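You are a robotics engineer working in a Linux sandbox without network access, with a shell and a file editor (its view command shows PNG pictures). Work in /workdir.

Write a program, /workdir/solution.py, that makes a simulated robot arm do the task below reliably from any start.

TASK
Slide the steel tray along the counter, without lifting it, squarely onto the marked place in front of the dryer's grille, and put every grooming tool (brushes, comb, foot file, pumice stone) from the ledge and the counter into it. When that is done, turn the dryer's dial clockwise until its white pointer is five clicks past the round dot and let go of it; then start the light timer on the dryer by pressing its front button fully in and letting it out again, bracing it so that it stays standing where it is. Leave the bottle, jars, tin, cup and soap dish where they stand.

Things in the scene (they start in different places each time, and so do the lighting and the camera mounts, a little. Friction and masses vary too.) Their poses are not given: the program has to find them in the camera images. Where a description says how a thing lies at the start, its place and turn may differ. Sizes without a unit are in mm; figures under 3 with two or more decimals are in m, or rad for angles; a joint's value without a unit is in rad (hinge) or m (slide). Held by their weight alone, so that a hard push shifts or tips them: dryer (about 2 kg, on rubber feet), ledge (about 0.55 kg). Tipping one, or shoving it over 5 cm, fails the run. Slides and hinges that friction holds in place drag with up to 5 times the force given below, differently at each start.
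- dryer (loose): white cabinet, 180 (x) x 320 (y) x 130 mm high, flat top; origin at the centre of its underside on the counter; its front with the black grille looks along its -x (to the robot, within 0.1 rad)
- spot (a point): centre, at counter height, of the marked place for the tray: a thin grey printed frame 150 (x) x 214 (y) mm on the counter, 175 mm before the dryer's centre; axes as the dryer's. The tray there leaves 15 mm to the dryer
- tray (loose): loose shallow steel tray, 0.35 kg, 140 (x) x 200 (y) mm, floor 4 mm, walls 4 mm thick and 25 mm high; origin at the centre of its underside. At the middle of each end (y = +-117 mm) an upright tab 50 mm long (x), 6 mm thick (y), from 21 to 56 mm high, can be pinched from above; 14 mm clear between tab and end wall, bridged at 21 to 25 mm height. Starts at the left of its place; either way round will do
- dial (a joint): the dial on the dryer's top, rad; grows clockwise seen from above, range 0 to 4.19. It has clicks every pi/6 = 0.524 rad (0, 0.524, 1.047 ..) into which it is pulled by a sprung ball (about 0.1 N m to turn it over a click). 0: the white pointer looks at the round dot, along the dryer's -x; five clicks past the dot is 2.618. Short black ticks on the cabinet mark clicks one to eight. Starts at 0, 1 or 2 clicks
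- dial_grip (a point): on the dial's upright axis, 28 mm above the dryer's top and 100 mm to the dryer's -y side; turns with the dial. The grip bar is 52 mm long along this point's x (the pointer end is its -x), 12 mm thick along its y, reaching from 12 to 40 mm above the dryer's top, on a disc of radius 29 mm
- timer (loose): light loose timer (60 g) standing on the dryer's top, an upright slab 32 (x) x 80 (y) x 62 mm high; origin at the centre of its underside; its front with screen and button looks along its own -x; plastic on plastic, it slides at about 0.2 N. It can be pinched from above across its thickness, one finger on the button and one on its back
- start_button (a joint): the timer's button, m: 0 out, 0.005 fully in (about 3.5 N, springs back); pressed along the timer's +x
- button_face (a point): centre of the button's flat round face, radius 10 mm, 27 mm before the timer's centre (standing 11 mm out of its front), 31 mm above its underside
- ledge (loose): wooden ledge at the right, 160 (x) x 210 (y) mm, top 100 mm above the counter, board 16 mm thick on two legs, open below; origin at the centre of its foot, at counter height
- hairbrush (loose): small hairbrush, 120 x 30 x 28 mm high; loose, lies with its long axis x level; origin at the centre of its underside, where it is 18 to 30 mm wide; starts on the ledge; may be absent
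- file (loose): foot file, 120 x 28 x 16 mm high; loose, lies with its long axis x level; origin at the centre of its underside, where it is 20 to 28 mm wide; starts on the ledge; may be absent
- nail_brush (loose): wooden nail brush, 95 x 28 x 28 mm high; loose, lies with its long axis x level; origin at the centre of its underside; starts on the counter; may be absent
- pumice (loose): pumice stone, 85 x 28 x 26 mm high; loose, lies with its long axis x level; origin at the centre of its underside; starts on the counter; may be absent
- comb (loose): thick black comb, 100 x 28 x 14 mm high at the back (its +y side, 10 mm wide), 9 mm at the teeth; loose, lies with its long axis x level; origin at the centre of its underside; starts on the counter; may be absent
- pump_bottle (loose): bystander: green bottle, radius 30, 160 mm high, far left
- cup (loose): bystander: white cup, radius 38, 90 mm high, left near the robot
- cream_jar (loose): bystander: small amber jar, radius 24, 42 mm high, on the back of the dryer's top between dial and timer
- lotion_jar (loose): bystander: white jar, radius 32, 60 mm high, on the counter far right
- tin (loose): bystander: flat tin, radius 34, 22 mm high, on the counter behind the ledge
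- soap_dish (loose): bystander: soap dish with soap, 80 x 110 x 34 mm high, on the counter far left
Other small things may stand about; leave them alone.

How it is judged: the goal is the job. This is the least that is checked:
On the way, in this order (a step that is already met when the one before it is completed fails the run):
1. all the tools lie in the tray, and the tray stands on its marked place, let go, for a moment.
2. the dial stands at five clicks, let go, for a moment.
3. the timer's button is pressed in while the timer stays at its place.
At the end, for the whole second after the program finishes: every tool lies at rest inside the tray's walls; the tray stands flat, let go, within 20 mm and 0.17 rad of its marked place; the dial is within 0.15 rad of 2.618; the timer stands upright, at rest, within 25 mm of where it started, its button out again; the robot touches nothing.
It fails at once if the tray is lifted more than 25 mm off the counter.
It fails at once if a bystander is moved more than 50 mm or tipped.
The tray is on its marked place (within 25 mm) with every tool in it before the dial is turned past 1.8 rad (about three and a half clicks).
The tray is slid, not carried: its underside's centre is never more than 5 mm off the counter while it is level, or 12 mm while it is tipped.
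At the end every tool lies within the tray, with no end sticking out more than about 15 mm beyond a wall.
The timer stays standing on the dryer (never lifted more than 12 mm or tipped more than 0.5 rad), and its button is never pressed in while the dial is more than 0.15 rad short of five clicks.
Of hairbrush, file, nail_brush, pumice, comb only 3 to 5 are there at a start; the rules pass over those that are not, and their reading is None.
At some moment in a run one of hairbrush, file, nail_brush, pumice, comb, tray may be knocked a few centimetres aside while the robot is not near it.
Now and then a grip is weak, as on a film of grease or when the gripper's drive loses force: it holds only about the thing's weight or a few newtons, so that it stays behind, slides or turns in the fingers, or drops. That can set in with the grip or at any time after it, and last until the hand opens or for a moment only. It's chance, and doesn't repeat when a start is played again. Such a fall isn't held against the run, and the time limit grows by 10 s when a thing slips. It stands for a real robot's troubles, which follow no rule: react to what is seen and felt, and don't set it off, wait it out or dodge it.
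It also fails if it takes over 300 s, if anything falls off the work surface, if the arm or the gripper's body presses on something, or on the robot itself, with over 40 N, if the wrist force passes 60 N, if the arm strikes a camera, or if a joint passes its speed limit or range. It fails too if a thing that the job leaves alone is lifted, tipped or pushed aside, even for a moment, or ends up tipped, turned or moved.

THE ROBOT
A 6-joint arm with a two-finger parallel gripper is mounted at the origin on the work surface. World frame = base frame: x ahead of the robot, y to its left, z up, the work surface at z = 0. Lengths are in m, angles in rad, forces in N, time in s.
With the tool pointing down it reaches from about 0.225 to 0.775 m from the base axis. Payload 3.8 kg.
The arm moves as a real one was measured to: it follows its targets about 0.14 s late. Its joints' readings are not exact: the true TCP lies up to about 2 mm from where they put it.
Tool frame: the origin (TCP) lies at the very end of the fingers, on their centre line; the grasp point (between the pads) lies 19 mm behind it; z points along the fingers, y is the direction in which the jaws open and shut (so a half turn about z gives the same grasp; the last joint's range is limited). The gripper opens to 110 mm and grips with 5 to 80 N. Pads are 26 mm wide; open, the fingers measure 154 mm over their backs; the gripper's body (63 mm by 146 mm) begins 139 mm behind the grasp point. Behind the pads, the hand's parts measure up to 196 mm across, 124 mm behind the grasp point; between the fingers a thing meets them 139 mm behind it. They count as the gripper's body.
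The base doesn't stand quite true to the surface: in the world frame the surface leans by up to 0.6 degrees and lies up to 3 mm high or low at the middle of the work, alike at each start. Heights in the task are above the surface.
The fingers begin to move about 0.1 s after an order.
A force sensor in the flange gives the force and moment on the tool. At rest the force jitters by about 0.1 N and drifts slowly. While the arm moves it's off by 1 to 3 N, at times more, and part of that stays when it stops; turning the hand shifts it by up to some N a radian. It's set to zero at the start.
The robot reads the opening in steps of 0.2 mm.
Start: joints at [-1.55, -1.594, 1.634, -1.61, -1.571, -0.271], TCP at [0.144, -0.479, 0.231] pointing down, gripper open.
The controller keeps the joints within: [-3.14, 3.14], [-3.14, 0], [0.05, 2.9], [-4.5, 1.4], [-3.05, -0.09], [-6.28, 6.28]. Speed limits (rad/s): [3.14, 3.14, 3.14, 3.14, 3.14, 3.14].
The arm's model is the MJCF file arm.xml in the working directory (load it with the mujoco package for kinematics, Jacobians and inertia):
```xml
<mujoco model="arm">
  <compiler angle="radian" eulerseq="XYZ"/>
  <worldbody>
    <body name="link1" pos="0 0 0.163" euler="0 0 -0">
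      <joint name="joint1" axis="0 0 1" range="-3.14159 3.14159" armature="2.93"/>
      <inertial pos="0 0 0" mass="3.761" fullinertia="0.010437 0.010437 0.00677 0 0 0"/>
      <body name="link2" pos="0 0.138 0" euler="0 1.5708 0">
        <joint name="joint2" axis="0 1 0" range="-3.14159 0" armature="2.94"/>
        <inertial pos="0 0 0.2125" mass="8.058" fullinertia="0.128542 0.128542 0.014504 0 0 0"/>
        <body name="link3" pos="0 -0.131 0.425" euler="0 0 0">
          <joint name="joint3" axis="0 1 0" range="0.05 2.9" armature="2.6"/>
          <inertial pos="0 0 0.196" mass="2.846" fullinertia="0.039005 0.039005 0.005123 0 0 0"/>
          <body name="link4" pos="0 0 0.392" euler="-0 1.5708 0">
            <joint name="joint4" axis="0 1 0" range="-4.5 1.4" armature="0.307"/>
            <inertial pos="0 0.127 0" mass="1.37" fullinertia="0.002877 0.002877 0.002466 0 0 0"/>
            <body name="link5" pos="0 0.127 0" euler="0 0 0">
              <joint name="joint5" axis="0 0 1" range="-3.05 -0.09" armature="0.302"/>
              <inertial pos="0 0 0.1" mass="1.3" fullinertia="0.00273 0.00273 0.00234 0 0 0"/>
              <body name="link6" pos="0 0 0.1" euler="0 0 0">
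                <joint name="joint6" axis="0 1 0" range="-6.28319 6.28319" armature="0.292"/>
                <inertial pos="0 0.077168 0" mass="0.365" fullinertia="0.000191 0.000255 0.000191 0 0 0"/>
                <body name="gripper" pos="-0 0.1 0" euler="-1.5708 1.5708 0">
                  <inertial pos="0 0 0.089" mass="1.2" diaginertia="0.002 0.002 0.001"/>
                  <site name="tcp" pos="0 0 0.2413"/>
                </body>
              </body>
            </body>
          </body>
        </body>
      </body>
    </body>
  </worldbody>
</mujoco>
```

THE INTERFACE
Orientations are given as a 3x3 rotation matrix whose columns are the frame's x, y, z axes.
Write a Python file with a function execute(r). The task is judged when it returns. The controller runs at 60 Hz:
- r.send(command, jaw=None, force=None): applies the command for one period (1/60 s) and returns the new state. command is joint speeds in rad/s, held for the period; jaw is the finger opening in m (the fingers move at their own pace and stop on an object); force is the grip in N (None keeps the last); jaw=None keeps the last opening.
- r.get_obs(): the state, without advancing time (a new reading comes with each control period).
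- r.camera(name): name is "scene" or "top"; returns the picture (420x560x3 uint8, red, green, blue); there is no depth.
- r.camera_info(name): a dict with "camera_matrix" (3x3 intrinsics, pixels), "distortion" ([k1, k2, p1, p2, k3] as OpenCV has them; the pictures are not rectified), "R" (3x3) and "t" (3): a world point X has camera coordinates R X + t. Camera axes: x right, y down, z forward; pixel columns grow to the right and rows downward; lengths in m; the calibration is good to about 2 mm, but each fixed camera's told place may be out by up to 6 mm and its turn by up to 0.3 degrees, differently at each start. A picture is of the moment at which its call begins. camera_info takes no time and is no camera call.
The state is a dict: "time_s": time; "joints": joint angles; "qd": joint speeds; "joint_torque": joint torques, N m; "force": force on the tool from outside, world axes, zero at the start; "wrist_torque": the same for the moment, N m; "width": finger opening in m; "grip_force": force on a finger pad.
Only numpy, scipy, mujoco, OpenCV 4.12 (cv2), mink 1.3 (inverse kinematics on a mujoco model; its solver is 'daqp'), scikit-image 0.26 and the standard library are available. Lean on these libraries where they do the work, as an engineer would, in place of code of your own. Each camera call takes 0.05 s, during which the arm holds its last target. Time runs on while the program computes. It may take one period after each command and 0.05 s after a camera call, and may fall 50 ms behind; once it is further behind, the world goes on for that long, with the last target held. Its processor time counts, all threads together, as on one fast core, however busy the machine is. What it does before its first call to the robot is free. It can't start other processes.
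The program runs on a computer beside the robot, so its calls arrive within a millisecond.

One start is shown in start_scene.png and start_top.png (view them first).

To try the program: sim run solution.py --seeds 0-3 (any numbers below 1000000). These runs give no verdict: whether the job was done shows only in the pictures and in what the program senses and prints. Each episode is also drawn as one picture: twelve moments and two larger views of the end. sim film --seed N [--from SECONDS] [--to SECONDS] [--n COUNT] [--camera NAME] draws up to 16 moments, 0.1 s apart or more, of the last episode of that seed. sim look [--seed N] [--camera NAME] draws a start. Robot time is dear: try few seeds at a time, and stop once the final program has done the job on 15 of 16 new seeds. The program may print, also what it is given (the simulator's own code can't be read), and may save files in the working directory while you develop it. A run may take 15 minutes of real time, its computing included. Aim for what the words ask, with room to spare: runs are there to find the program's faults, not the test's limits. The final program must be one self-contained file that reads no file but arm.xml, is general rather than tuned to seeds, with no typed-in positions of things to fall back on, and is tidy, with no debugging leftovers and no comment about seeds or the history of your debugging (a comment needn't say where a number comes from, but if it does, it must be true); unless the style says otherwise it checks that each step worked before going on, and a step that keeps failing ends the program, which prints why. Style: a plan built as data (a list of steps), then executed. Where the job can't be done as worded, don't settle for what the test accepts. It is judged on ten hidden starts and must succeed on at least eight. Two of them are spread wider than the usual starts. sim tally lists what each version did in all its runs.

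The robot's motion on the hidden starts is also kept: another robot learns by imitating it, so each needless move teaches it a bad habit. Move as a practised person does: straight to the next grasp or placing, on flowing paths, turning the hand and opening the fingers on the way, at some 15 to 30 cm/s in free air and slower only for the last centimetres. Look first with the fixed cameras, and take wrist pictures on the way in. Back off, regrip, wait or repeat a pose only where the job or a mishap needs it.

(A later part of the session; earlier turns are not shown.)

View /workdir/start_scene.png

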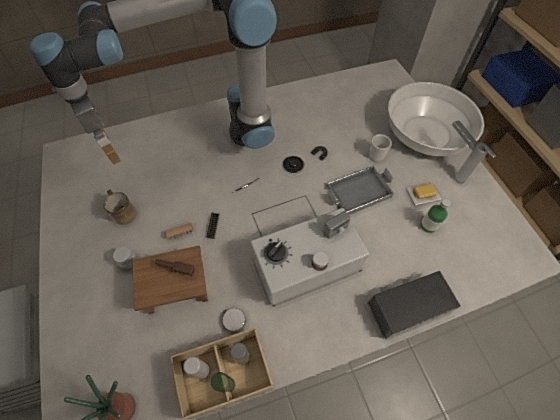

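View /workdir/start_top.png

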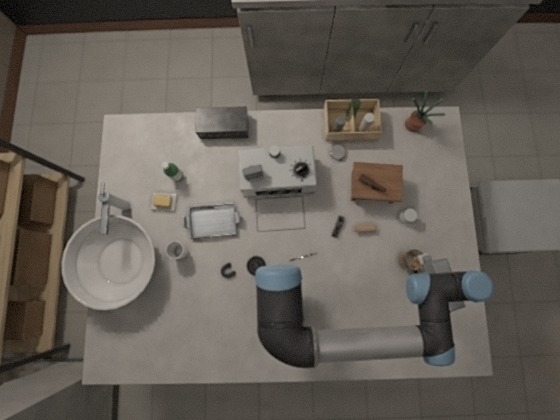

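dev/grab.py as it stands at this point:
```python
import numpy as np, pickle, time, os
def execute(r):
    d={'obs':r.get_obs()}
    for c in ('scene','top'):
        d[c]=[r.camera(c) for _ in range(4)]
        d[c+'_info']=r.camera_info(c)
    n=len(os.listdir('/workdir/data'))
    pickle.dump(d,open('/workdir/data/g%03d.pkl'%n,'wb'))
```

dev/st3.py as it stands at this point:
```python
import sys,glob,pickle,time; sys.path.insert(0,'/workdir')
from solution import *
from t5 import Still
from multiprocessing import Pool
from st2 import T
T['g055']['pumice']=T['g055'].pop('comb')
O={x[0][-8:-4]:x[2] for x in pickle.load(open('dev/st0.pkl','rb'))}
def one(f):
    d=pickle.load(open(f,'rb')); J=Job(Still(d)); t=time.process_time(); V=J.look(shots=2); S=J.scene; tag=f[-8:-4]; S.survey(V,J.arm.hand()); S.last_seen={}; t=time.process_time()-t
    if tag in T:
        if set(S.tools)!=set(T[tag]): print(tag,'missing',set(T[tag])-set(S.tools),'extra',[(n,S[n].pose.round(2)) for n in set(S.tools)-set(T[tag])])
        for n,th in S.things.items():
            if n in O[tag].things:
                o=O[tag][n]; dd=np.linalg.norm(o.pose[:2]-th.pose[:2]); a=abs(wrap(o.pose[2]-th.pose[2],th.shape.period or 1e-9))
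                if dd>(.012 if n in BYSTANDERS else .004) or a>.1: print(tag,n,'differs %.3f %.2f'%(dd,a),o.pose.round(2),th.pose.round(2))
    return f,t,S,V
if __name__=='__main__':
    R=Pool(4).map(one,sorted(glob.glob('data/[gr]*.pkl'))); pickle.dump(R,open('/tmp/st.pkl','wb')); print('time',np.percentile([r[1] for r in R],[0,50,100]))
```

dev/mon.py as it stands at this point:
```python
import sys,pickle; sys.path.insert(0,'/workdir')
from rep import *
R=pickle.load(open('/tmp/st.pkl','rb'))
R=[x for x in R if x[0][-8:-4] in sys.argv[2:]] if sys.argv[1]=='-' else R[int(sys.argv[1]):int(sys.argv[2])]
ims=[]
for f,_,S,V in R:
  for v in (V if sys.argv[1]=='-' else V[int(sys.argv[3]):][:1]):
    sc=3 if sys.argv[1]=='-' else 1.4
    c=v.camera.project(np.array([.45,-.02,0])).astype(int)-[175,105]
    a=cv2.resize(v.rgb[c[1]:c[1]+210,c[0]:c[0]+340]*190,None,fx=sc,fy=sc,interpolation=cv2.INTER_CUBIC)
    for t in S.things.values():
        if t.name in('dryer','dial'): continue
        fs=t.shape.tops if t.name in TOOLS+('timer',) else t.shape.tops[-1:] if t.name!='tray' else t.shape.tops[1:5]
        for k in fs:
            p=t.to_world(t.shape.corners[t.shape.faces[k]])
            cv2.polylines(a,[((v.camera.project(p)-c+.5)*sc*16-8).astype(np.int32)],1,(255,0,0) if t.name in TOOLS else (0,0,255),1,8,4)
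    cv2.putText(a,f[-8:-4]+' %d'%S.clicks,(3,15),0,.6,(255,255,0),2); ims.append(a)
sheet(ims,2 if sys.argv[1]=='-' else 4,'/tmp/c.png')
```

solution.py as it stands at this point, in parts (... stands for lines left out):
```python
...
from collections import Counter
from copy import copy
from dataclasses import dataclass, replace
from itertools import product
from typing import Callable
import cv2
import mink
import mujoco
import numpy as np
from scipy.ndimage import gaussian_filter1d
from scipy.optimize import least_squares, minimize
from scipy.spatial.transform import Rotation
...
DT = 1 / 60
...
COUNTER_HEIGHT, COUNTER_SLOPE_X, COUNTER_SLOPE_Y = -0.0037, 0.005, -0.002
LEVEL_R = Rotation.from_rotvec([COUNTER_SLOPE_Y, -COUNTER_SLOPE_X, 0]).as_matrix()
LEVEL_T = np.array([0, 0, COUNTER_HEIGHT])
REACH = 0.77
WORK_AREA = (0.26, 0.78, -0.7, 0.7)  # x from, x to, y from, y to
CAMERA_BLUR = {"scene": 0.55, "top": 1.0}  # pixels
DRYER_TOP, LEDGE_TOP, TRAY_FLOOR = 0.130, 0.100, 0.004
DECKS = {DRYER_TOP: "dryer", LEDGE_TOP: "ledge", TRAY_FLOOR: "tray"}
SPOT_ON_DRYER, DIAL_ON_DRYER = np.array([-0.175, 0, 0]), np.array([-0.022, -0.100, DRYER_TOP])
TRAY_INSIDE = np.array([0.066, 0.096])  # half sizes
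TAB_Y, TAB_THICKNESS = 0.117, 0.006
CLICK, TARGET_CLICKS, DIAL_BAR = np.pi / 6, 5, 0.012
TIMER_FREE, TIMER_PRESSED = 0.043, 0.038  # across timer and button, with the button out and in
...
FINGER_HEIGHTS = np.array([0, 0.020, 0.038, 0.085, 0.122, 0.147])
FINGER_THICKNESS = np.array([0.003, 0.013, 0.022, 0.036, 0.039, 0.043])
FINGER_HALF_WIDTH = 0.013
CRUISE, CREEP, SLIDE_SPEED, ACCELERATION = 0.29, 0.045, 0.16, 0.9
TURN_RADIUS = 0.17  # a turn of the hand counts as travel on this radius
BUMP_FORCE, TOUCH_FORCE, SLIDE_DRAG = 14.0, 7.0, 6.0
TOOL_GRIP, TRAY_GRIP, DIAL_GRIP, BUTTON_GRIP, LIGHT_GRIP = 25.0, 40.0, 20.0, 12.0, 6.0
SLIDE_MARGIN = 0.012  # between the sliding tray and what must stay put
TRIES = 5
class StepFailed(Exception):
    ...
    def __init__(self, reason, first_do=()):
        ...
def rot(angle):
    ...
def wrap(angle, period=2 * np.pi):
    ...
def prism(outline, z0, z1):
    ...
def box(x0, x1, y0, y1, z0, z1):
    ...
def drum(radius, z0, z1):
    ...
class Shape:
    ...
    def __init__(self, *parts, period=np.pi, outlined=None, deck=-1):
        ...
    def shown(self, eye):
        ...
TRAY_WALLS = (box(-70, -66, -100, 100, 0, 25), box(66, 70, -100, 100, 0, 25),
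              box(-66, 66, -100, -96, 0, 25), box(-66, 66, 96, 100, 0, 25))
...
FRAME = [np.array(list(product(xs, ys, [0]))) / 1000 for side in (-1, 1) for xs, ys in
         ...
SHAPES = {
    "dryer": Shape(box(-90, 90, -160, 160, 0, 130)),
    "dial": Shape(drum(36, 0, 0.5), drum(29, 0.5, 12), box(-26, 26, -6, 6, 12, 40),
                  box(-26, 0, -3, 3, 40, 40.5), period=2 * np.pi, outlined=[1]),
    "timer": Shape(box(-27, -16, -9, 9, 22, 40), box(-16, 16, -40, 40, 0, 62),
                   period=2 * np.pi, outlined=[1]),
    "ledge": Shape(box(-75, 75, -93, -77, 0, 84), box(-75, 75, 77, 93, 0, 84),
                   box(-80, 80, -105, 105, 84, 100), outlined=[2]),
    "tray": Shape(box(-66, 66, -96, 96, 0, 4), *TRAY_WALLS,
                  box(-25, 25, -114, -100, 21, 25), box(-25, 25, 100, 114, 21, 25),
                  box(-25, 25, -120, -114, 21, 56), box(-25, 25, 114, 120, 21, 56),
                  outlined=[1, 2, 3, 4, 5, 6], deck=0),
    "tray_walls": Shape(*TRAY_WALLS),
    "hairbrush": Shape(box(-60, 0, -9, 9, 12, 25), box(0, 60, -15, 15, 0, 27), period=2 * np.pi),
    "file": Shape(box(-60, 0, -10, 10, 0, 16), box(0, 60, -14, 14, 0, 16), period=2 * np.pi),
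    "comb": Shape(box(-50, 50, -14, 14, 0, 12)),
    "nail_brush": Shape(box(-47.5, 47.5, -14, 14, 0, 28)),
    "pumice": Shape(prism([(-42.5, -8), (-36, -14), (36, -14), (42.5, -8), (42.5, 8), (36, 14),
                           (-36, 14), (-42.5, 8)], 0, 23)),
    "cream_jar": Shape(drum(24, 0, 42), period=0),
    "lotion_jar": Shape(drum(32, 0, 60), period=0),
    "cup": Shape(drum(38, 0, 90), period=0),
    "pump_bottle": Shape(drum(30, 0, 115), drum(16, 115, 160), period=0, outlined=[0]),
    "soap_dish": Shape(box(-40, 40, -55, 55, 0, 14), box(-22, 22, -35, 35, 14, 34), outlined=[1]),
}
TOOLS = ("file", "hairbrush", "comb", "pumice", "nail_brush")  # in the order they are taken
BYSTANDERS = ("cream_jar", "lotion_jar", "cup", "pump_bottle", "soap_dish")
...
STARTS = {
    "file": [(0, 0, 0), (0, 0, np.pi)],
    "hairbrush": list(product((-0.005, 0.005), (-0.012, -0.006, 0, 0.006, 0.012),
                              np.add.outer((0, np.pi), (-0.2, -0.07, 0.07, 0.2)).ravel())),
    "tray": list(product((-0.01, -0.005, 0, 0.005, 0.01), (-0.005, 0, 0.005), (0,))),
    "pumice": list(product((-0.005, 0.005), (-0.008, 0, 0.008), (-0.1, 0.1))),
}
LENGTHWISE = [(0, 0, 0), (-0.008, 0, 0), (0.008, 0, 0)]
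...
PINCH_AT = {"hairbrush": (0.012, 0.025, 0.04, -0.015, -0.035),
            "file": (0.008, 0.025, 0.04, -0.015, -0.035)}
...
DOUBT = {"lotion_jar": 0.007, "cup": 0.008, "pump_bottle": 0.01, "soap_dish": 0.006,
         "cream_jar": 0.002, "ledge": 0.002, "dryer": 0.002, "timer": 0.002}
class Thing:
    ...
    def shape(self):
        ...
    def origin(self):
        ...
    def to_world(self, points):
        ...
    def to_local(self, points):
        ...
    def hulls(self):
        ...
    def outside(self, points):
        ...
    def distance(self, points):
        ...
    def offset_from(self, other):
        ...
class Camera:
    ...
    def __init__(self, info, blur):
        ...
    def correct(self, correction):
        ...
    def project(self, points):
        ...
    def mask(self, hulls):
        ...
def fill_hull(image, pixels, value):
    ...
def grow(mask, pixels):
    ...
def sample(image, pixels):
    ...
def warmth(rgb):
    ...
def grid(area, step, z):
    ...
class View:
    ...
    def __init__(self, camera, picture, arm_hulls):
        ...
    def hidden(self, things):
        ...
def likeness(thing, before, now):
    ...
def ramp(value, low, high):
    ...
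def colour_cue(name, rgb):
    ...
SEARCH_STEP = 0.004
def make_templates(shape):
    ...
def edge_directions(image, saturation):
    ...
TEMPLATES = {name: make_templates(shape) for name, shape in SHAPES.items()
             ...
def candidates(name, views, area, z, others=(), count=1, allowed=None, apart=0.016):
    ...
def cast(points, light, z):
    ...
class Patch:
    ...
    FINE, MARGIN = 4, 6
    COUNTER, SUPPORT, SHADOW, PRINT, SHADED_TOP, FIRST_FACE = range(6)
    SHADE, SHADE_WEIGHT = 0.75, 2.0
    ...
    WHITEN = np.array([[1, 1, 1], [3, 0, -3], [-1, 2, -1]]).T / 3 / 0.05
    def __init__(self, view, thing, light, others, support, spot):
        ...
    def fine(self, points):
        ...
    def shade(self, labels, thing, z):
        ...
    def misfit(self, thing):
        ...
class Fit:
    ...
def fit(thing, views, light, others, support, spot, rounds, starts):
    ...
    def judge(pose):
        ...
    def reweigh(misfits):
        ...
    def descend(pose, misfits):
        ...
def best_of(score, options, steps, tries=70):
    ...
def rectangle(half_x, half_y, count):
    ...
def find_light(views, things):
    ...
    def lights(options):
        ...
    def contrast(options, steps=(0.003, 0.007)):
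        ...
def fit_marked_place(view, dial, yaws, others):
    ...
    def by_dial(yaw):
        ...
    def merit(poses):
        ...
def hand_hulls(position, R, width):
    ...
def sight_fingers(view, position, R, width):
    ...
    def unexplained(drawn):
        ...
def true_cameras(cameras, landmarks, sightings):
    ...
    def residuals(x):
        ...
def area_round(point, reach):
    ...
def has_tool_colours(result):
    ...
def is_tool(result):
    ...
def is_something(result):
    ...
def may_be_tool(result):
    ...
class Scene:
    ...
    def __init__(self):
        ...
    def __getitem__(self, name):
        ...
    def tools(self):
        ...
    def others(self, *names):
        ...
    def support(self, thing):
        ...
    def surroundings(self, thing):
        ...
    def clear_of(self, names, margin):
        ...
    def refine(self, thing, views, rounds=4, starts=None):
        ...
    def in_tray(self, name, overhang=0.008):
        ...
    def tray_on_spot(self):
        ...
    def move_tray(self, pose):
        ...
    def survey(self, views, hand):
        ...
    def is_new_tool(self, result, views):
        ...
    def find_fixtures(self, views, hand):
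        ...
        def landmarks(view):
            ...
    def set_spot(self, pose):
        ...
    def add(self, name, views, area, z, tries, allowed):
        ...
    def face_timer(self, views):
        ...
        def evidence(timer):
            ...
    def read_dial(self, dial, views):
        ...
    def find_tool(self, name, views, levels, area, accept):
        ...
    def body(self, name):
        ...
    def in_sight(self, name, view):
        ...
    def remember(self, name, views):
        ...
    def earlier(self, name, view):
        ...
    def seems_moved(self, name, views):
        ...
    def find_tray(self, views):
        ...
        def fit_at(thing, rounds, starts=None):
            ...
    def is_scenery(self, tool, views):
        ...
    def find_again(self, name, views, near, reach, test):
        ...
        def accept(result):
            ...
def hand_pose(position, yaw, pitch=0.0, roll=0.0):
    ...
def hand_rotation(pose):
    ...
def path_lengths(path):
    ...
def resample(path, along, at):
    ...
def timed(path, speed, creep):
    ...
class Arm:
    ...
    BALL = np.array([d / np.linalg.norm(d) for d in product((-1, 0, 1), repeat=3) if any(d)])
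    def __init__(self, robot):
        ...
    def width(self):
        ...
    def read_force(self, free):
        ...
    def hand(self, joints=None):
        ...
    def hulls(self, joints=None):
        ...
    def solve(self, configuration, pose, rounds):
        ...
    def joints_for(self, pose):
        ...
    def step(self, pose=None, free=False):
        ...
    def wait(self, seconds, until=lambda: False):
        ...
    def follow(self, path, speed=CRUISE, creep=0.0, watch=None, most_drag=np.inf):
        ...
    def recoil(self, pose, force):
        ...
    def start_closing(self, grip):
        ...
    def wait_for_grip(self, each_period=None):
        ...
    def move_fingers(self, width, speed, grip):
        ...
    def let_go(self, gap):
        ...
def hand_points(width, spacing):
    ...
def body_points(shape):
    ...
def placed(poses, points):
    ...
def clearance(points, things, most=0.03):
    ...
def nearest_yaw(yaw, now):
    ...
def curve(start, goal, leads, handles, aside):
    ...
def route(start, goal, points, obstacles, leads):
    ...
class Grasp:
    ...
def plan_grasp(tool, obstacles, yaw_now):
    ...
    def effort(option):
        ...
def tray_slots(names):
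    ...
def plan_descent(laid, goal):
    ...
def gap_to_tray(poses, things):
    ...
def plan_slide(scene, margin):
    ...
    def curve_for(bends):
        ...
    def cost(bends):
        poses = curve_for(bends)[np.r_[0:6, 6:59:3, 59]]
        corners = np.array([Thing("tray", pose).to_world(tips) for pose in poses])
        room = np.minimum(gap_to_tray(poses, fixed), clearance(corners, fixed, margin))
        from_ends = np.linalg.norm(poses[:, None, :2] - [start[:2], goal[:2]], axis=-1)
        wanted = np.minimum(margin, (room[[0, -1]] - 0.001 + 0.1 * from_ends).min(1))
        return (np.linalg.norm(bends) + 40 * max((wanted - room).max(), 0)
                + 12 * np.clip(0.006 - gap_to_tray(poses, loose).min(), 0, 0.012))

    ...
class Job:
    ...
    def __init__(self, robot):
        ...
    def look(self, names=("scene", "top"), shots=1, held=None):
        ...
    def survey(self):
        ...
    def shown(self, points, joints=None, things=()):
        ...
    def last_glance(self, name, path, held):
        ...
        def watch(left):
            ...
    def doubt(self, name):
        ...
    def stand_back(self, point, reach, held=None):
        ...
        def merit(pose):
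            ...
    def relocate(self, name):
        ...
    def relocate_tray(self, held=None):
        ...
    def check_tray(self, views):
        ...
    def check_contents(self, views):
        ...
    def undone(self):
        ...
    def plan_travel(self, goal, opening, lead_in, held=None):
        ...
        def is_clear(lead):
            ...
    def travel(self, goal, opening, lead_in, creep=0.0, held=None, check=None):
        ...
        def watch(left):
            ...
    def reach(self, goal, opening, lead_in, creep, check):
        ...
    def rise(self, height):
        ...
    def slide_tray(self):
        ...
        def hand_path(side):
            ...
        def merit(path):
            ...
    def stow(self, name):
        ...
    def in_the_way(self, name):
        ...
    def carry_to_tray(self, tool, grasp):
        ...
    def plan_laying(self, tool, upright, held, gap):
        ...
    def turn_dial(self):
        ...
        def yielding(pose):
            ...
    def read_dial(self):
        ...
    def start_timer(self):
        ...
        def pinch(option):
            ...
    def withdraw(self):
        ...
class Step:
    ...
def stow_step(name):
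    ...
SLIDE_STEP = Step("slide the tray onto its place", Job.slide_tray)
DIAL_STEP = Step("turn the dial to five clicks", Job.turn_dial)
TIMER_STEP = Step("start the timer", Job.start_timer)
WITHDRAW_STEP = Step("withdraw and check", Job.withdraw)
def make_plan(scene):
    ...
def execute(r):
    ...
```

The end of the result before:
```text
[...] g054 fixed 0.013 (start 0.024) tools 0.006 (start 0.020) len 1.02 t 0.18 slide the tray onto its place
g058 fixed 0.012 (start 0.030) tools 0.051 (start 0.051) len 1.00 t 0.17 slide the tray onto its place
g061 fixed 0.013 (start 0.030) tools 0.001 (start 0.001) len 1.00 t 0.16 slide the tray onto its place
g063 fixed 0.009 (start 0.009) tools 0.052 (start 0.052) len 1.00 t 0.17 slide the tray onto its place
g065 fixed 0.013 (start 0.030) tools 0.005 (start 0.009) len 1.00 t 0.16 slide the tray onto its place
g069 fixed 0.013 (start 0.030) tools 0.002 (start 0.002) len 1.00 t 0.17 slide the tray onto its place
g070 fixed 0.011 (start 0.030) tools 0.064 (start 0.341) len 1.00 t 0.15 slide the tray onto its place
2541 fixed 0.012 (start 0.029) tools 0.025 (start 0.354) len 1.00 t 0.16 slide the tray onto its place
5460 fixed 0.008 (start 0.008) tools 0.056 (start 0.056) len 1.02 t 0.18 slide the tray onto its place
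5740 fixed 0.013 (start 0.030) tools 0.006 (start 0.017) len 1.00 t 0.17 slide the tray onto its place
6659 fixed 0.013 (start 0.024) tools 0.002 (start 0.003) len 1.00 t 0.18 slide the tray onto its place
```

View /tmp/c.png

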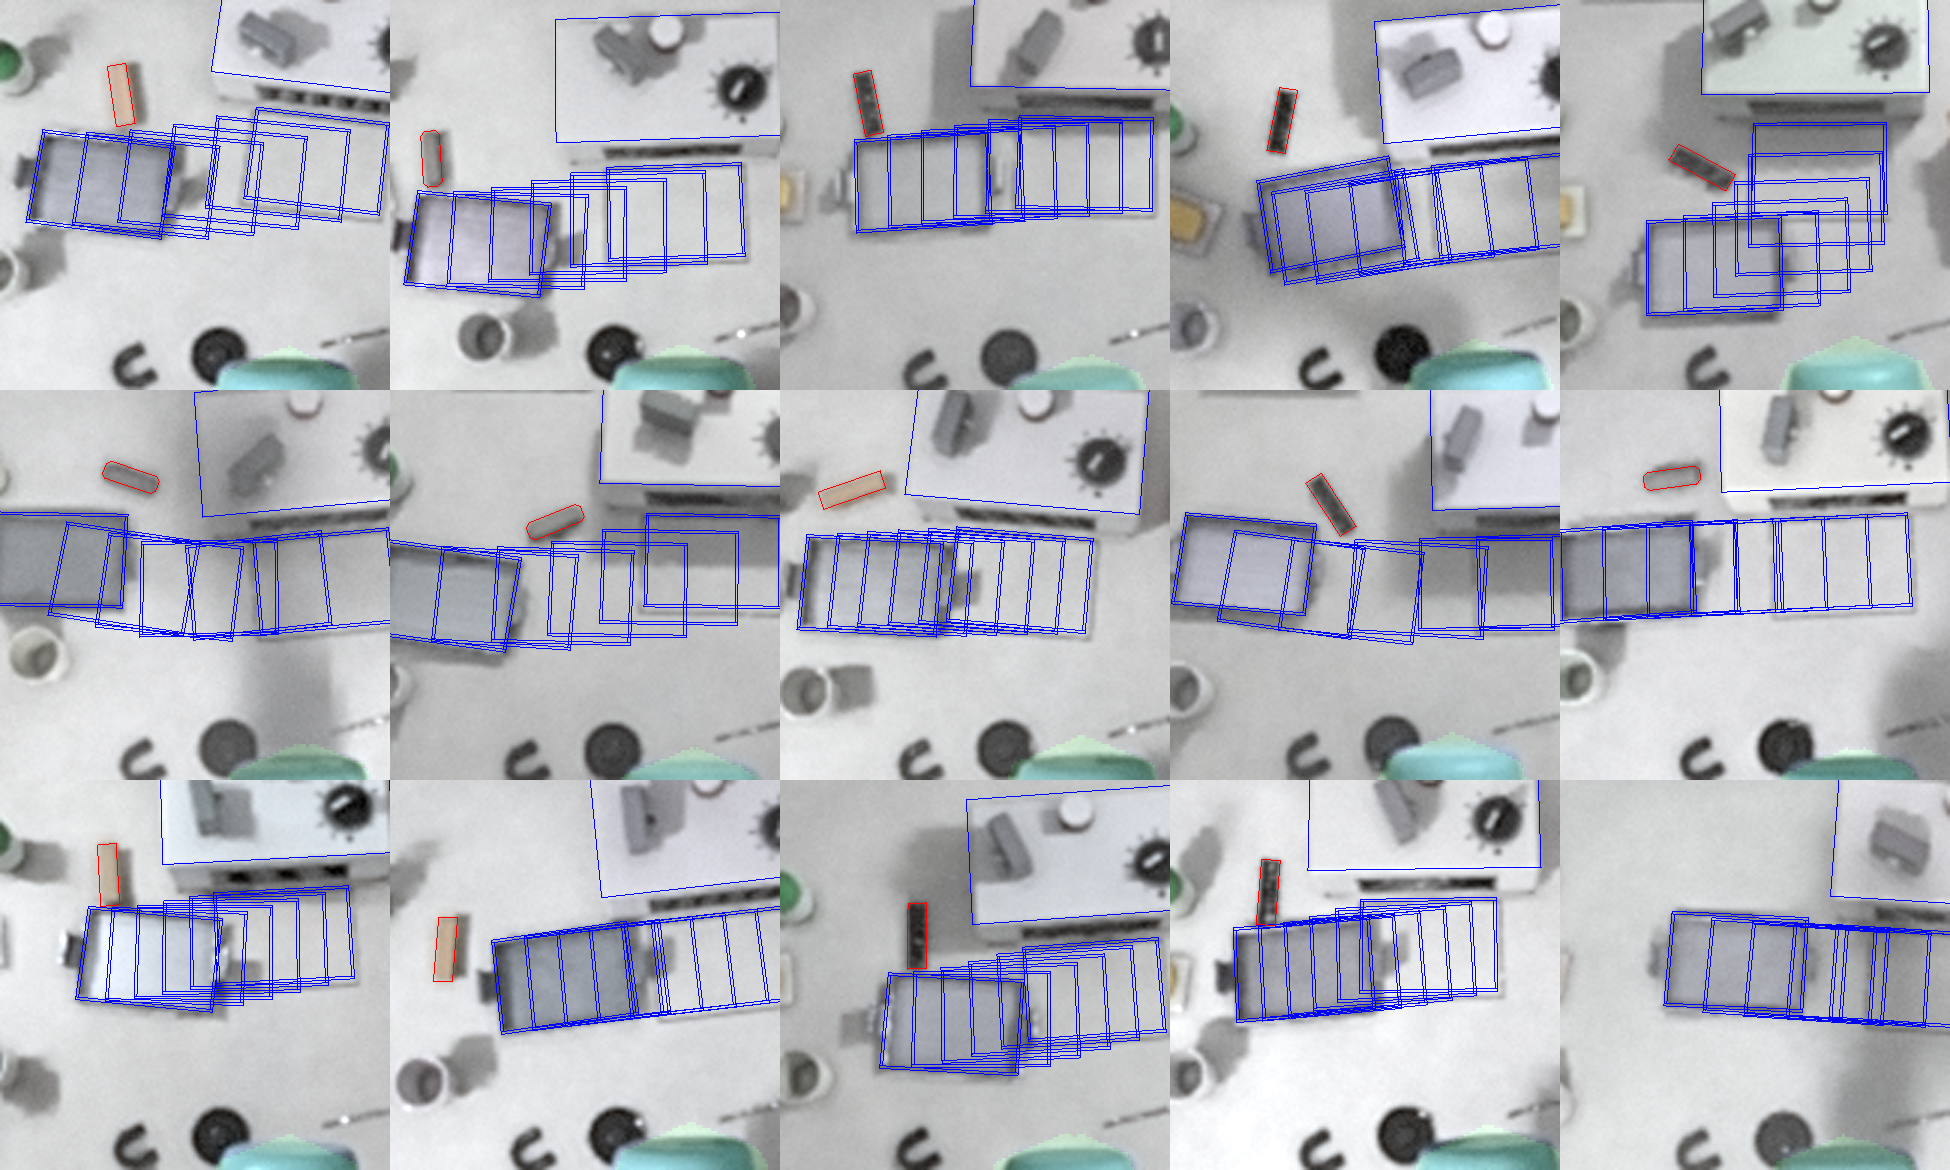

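```bash
cd /workdir && export OPENBLAS_NUM_THREADS=1 OMP_NUM_THREADS=1; sed -i 's/- 0.001 + 0.1 \* from_ends/- 0.001 + 0.25 * from_ends/' solution.py; sim run dev/grab.py --seeds 60-99 | tail -1; python dev/st3.py | grep -v differs; python dev/mon.py 60 80 1; cp /tmp/c.png /tmp/c1.png; python dev/mon.py 80 100 1; cp /tmp/c.png /tmp/c2.png; python dev/mon.py 60 80 0; cp /tmp/c.png /tmp/c3.png; python dev/mon.py 80 100 0; cp /tmp/c.png /tmp/c4.png
```

View /tmp/c1.png

View /tmp/c2.png

```text
40 run
time [2.60810034 3.09775721 4.51478537]
```

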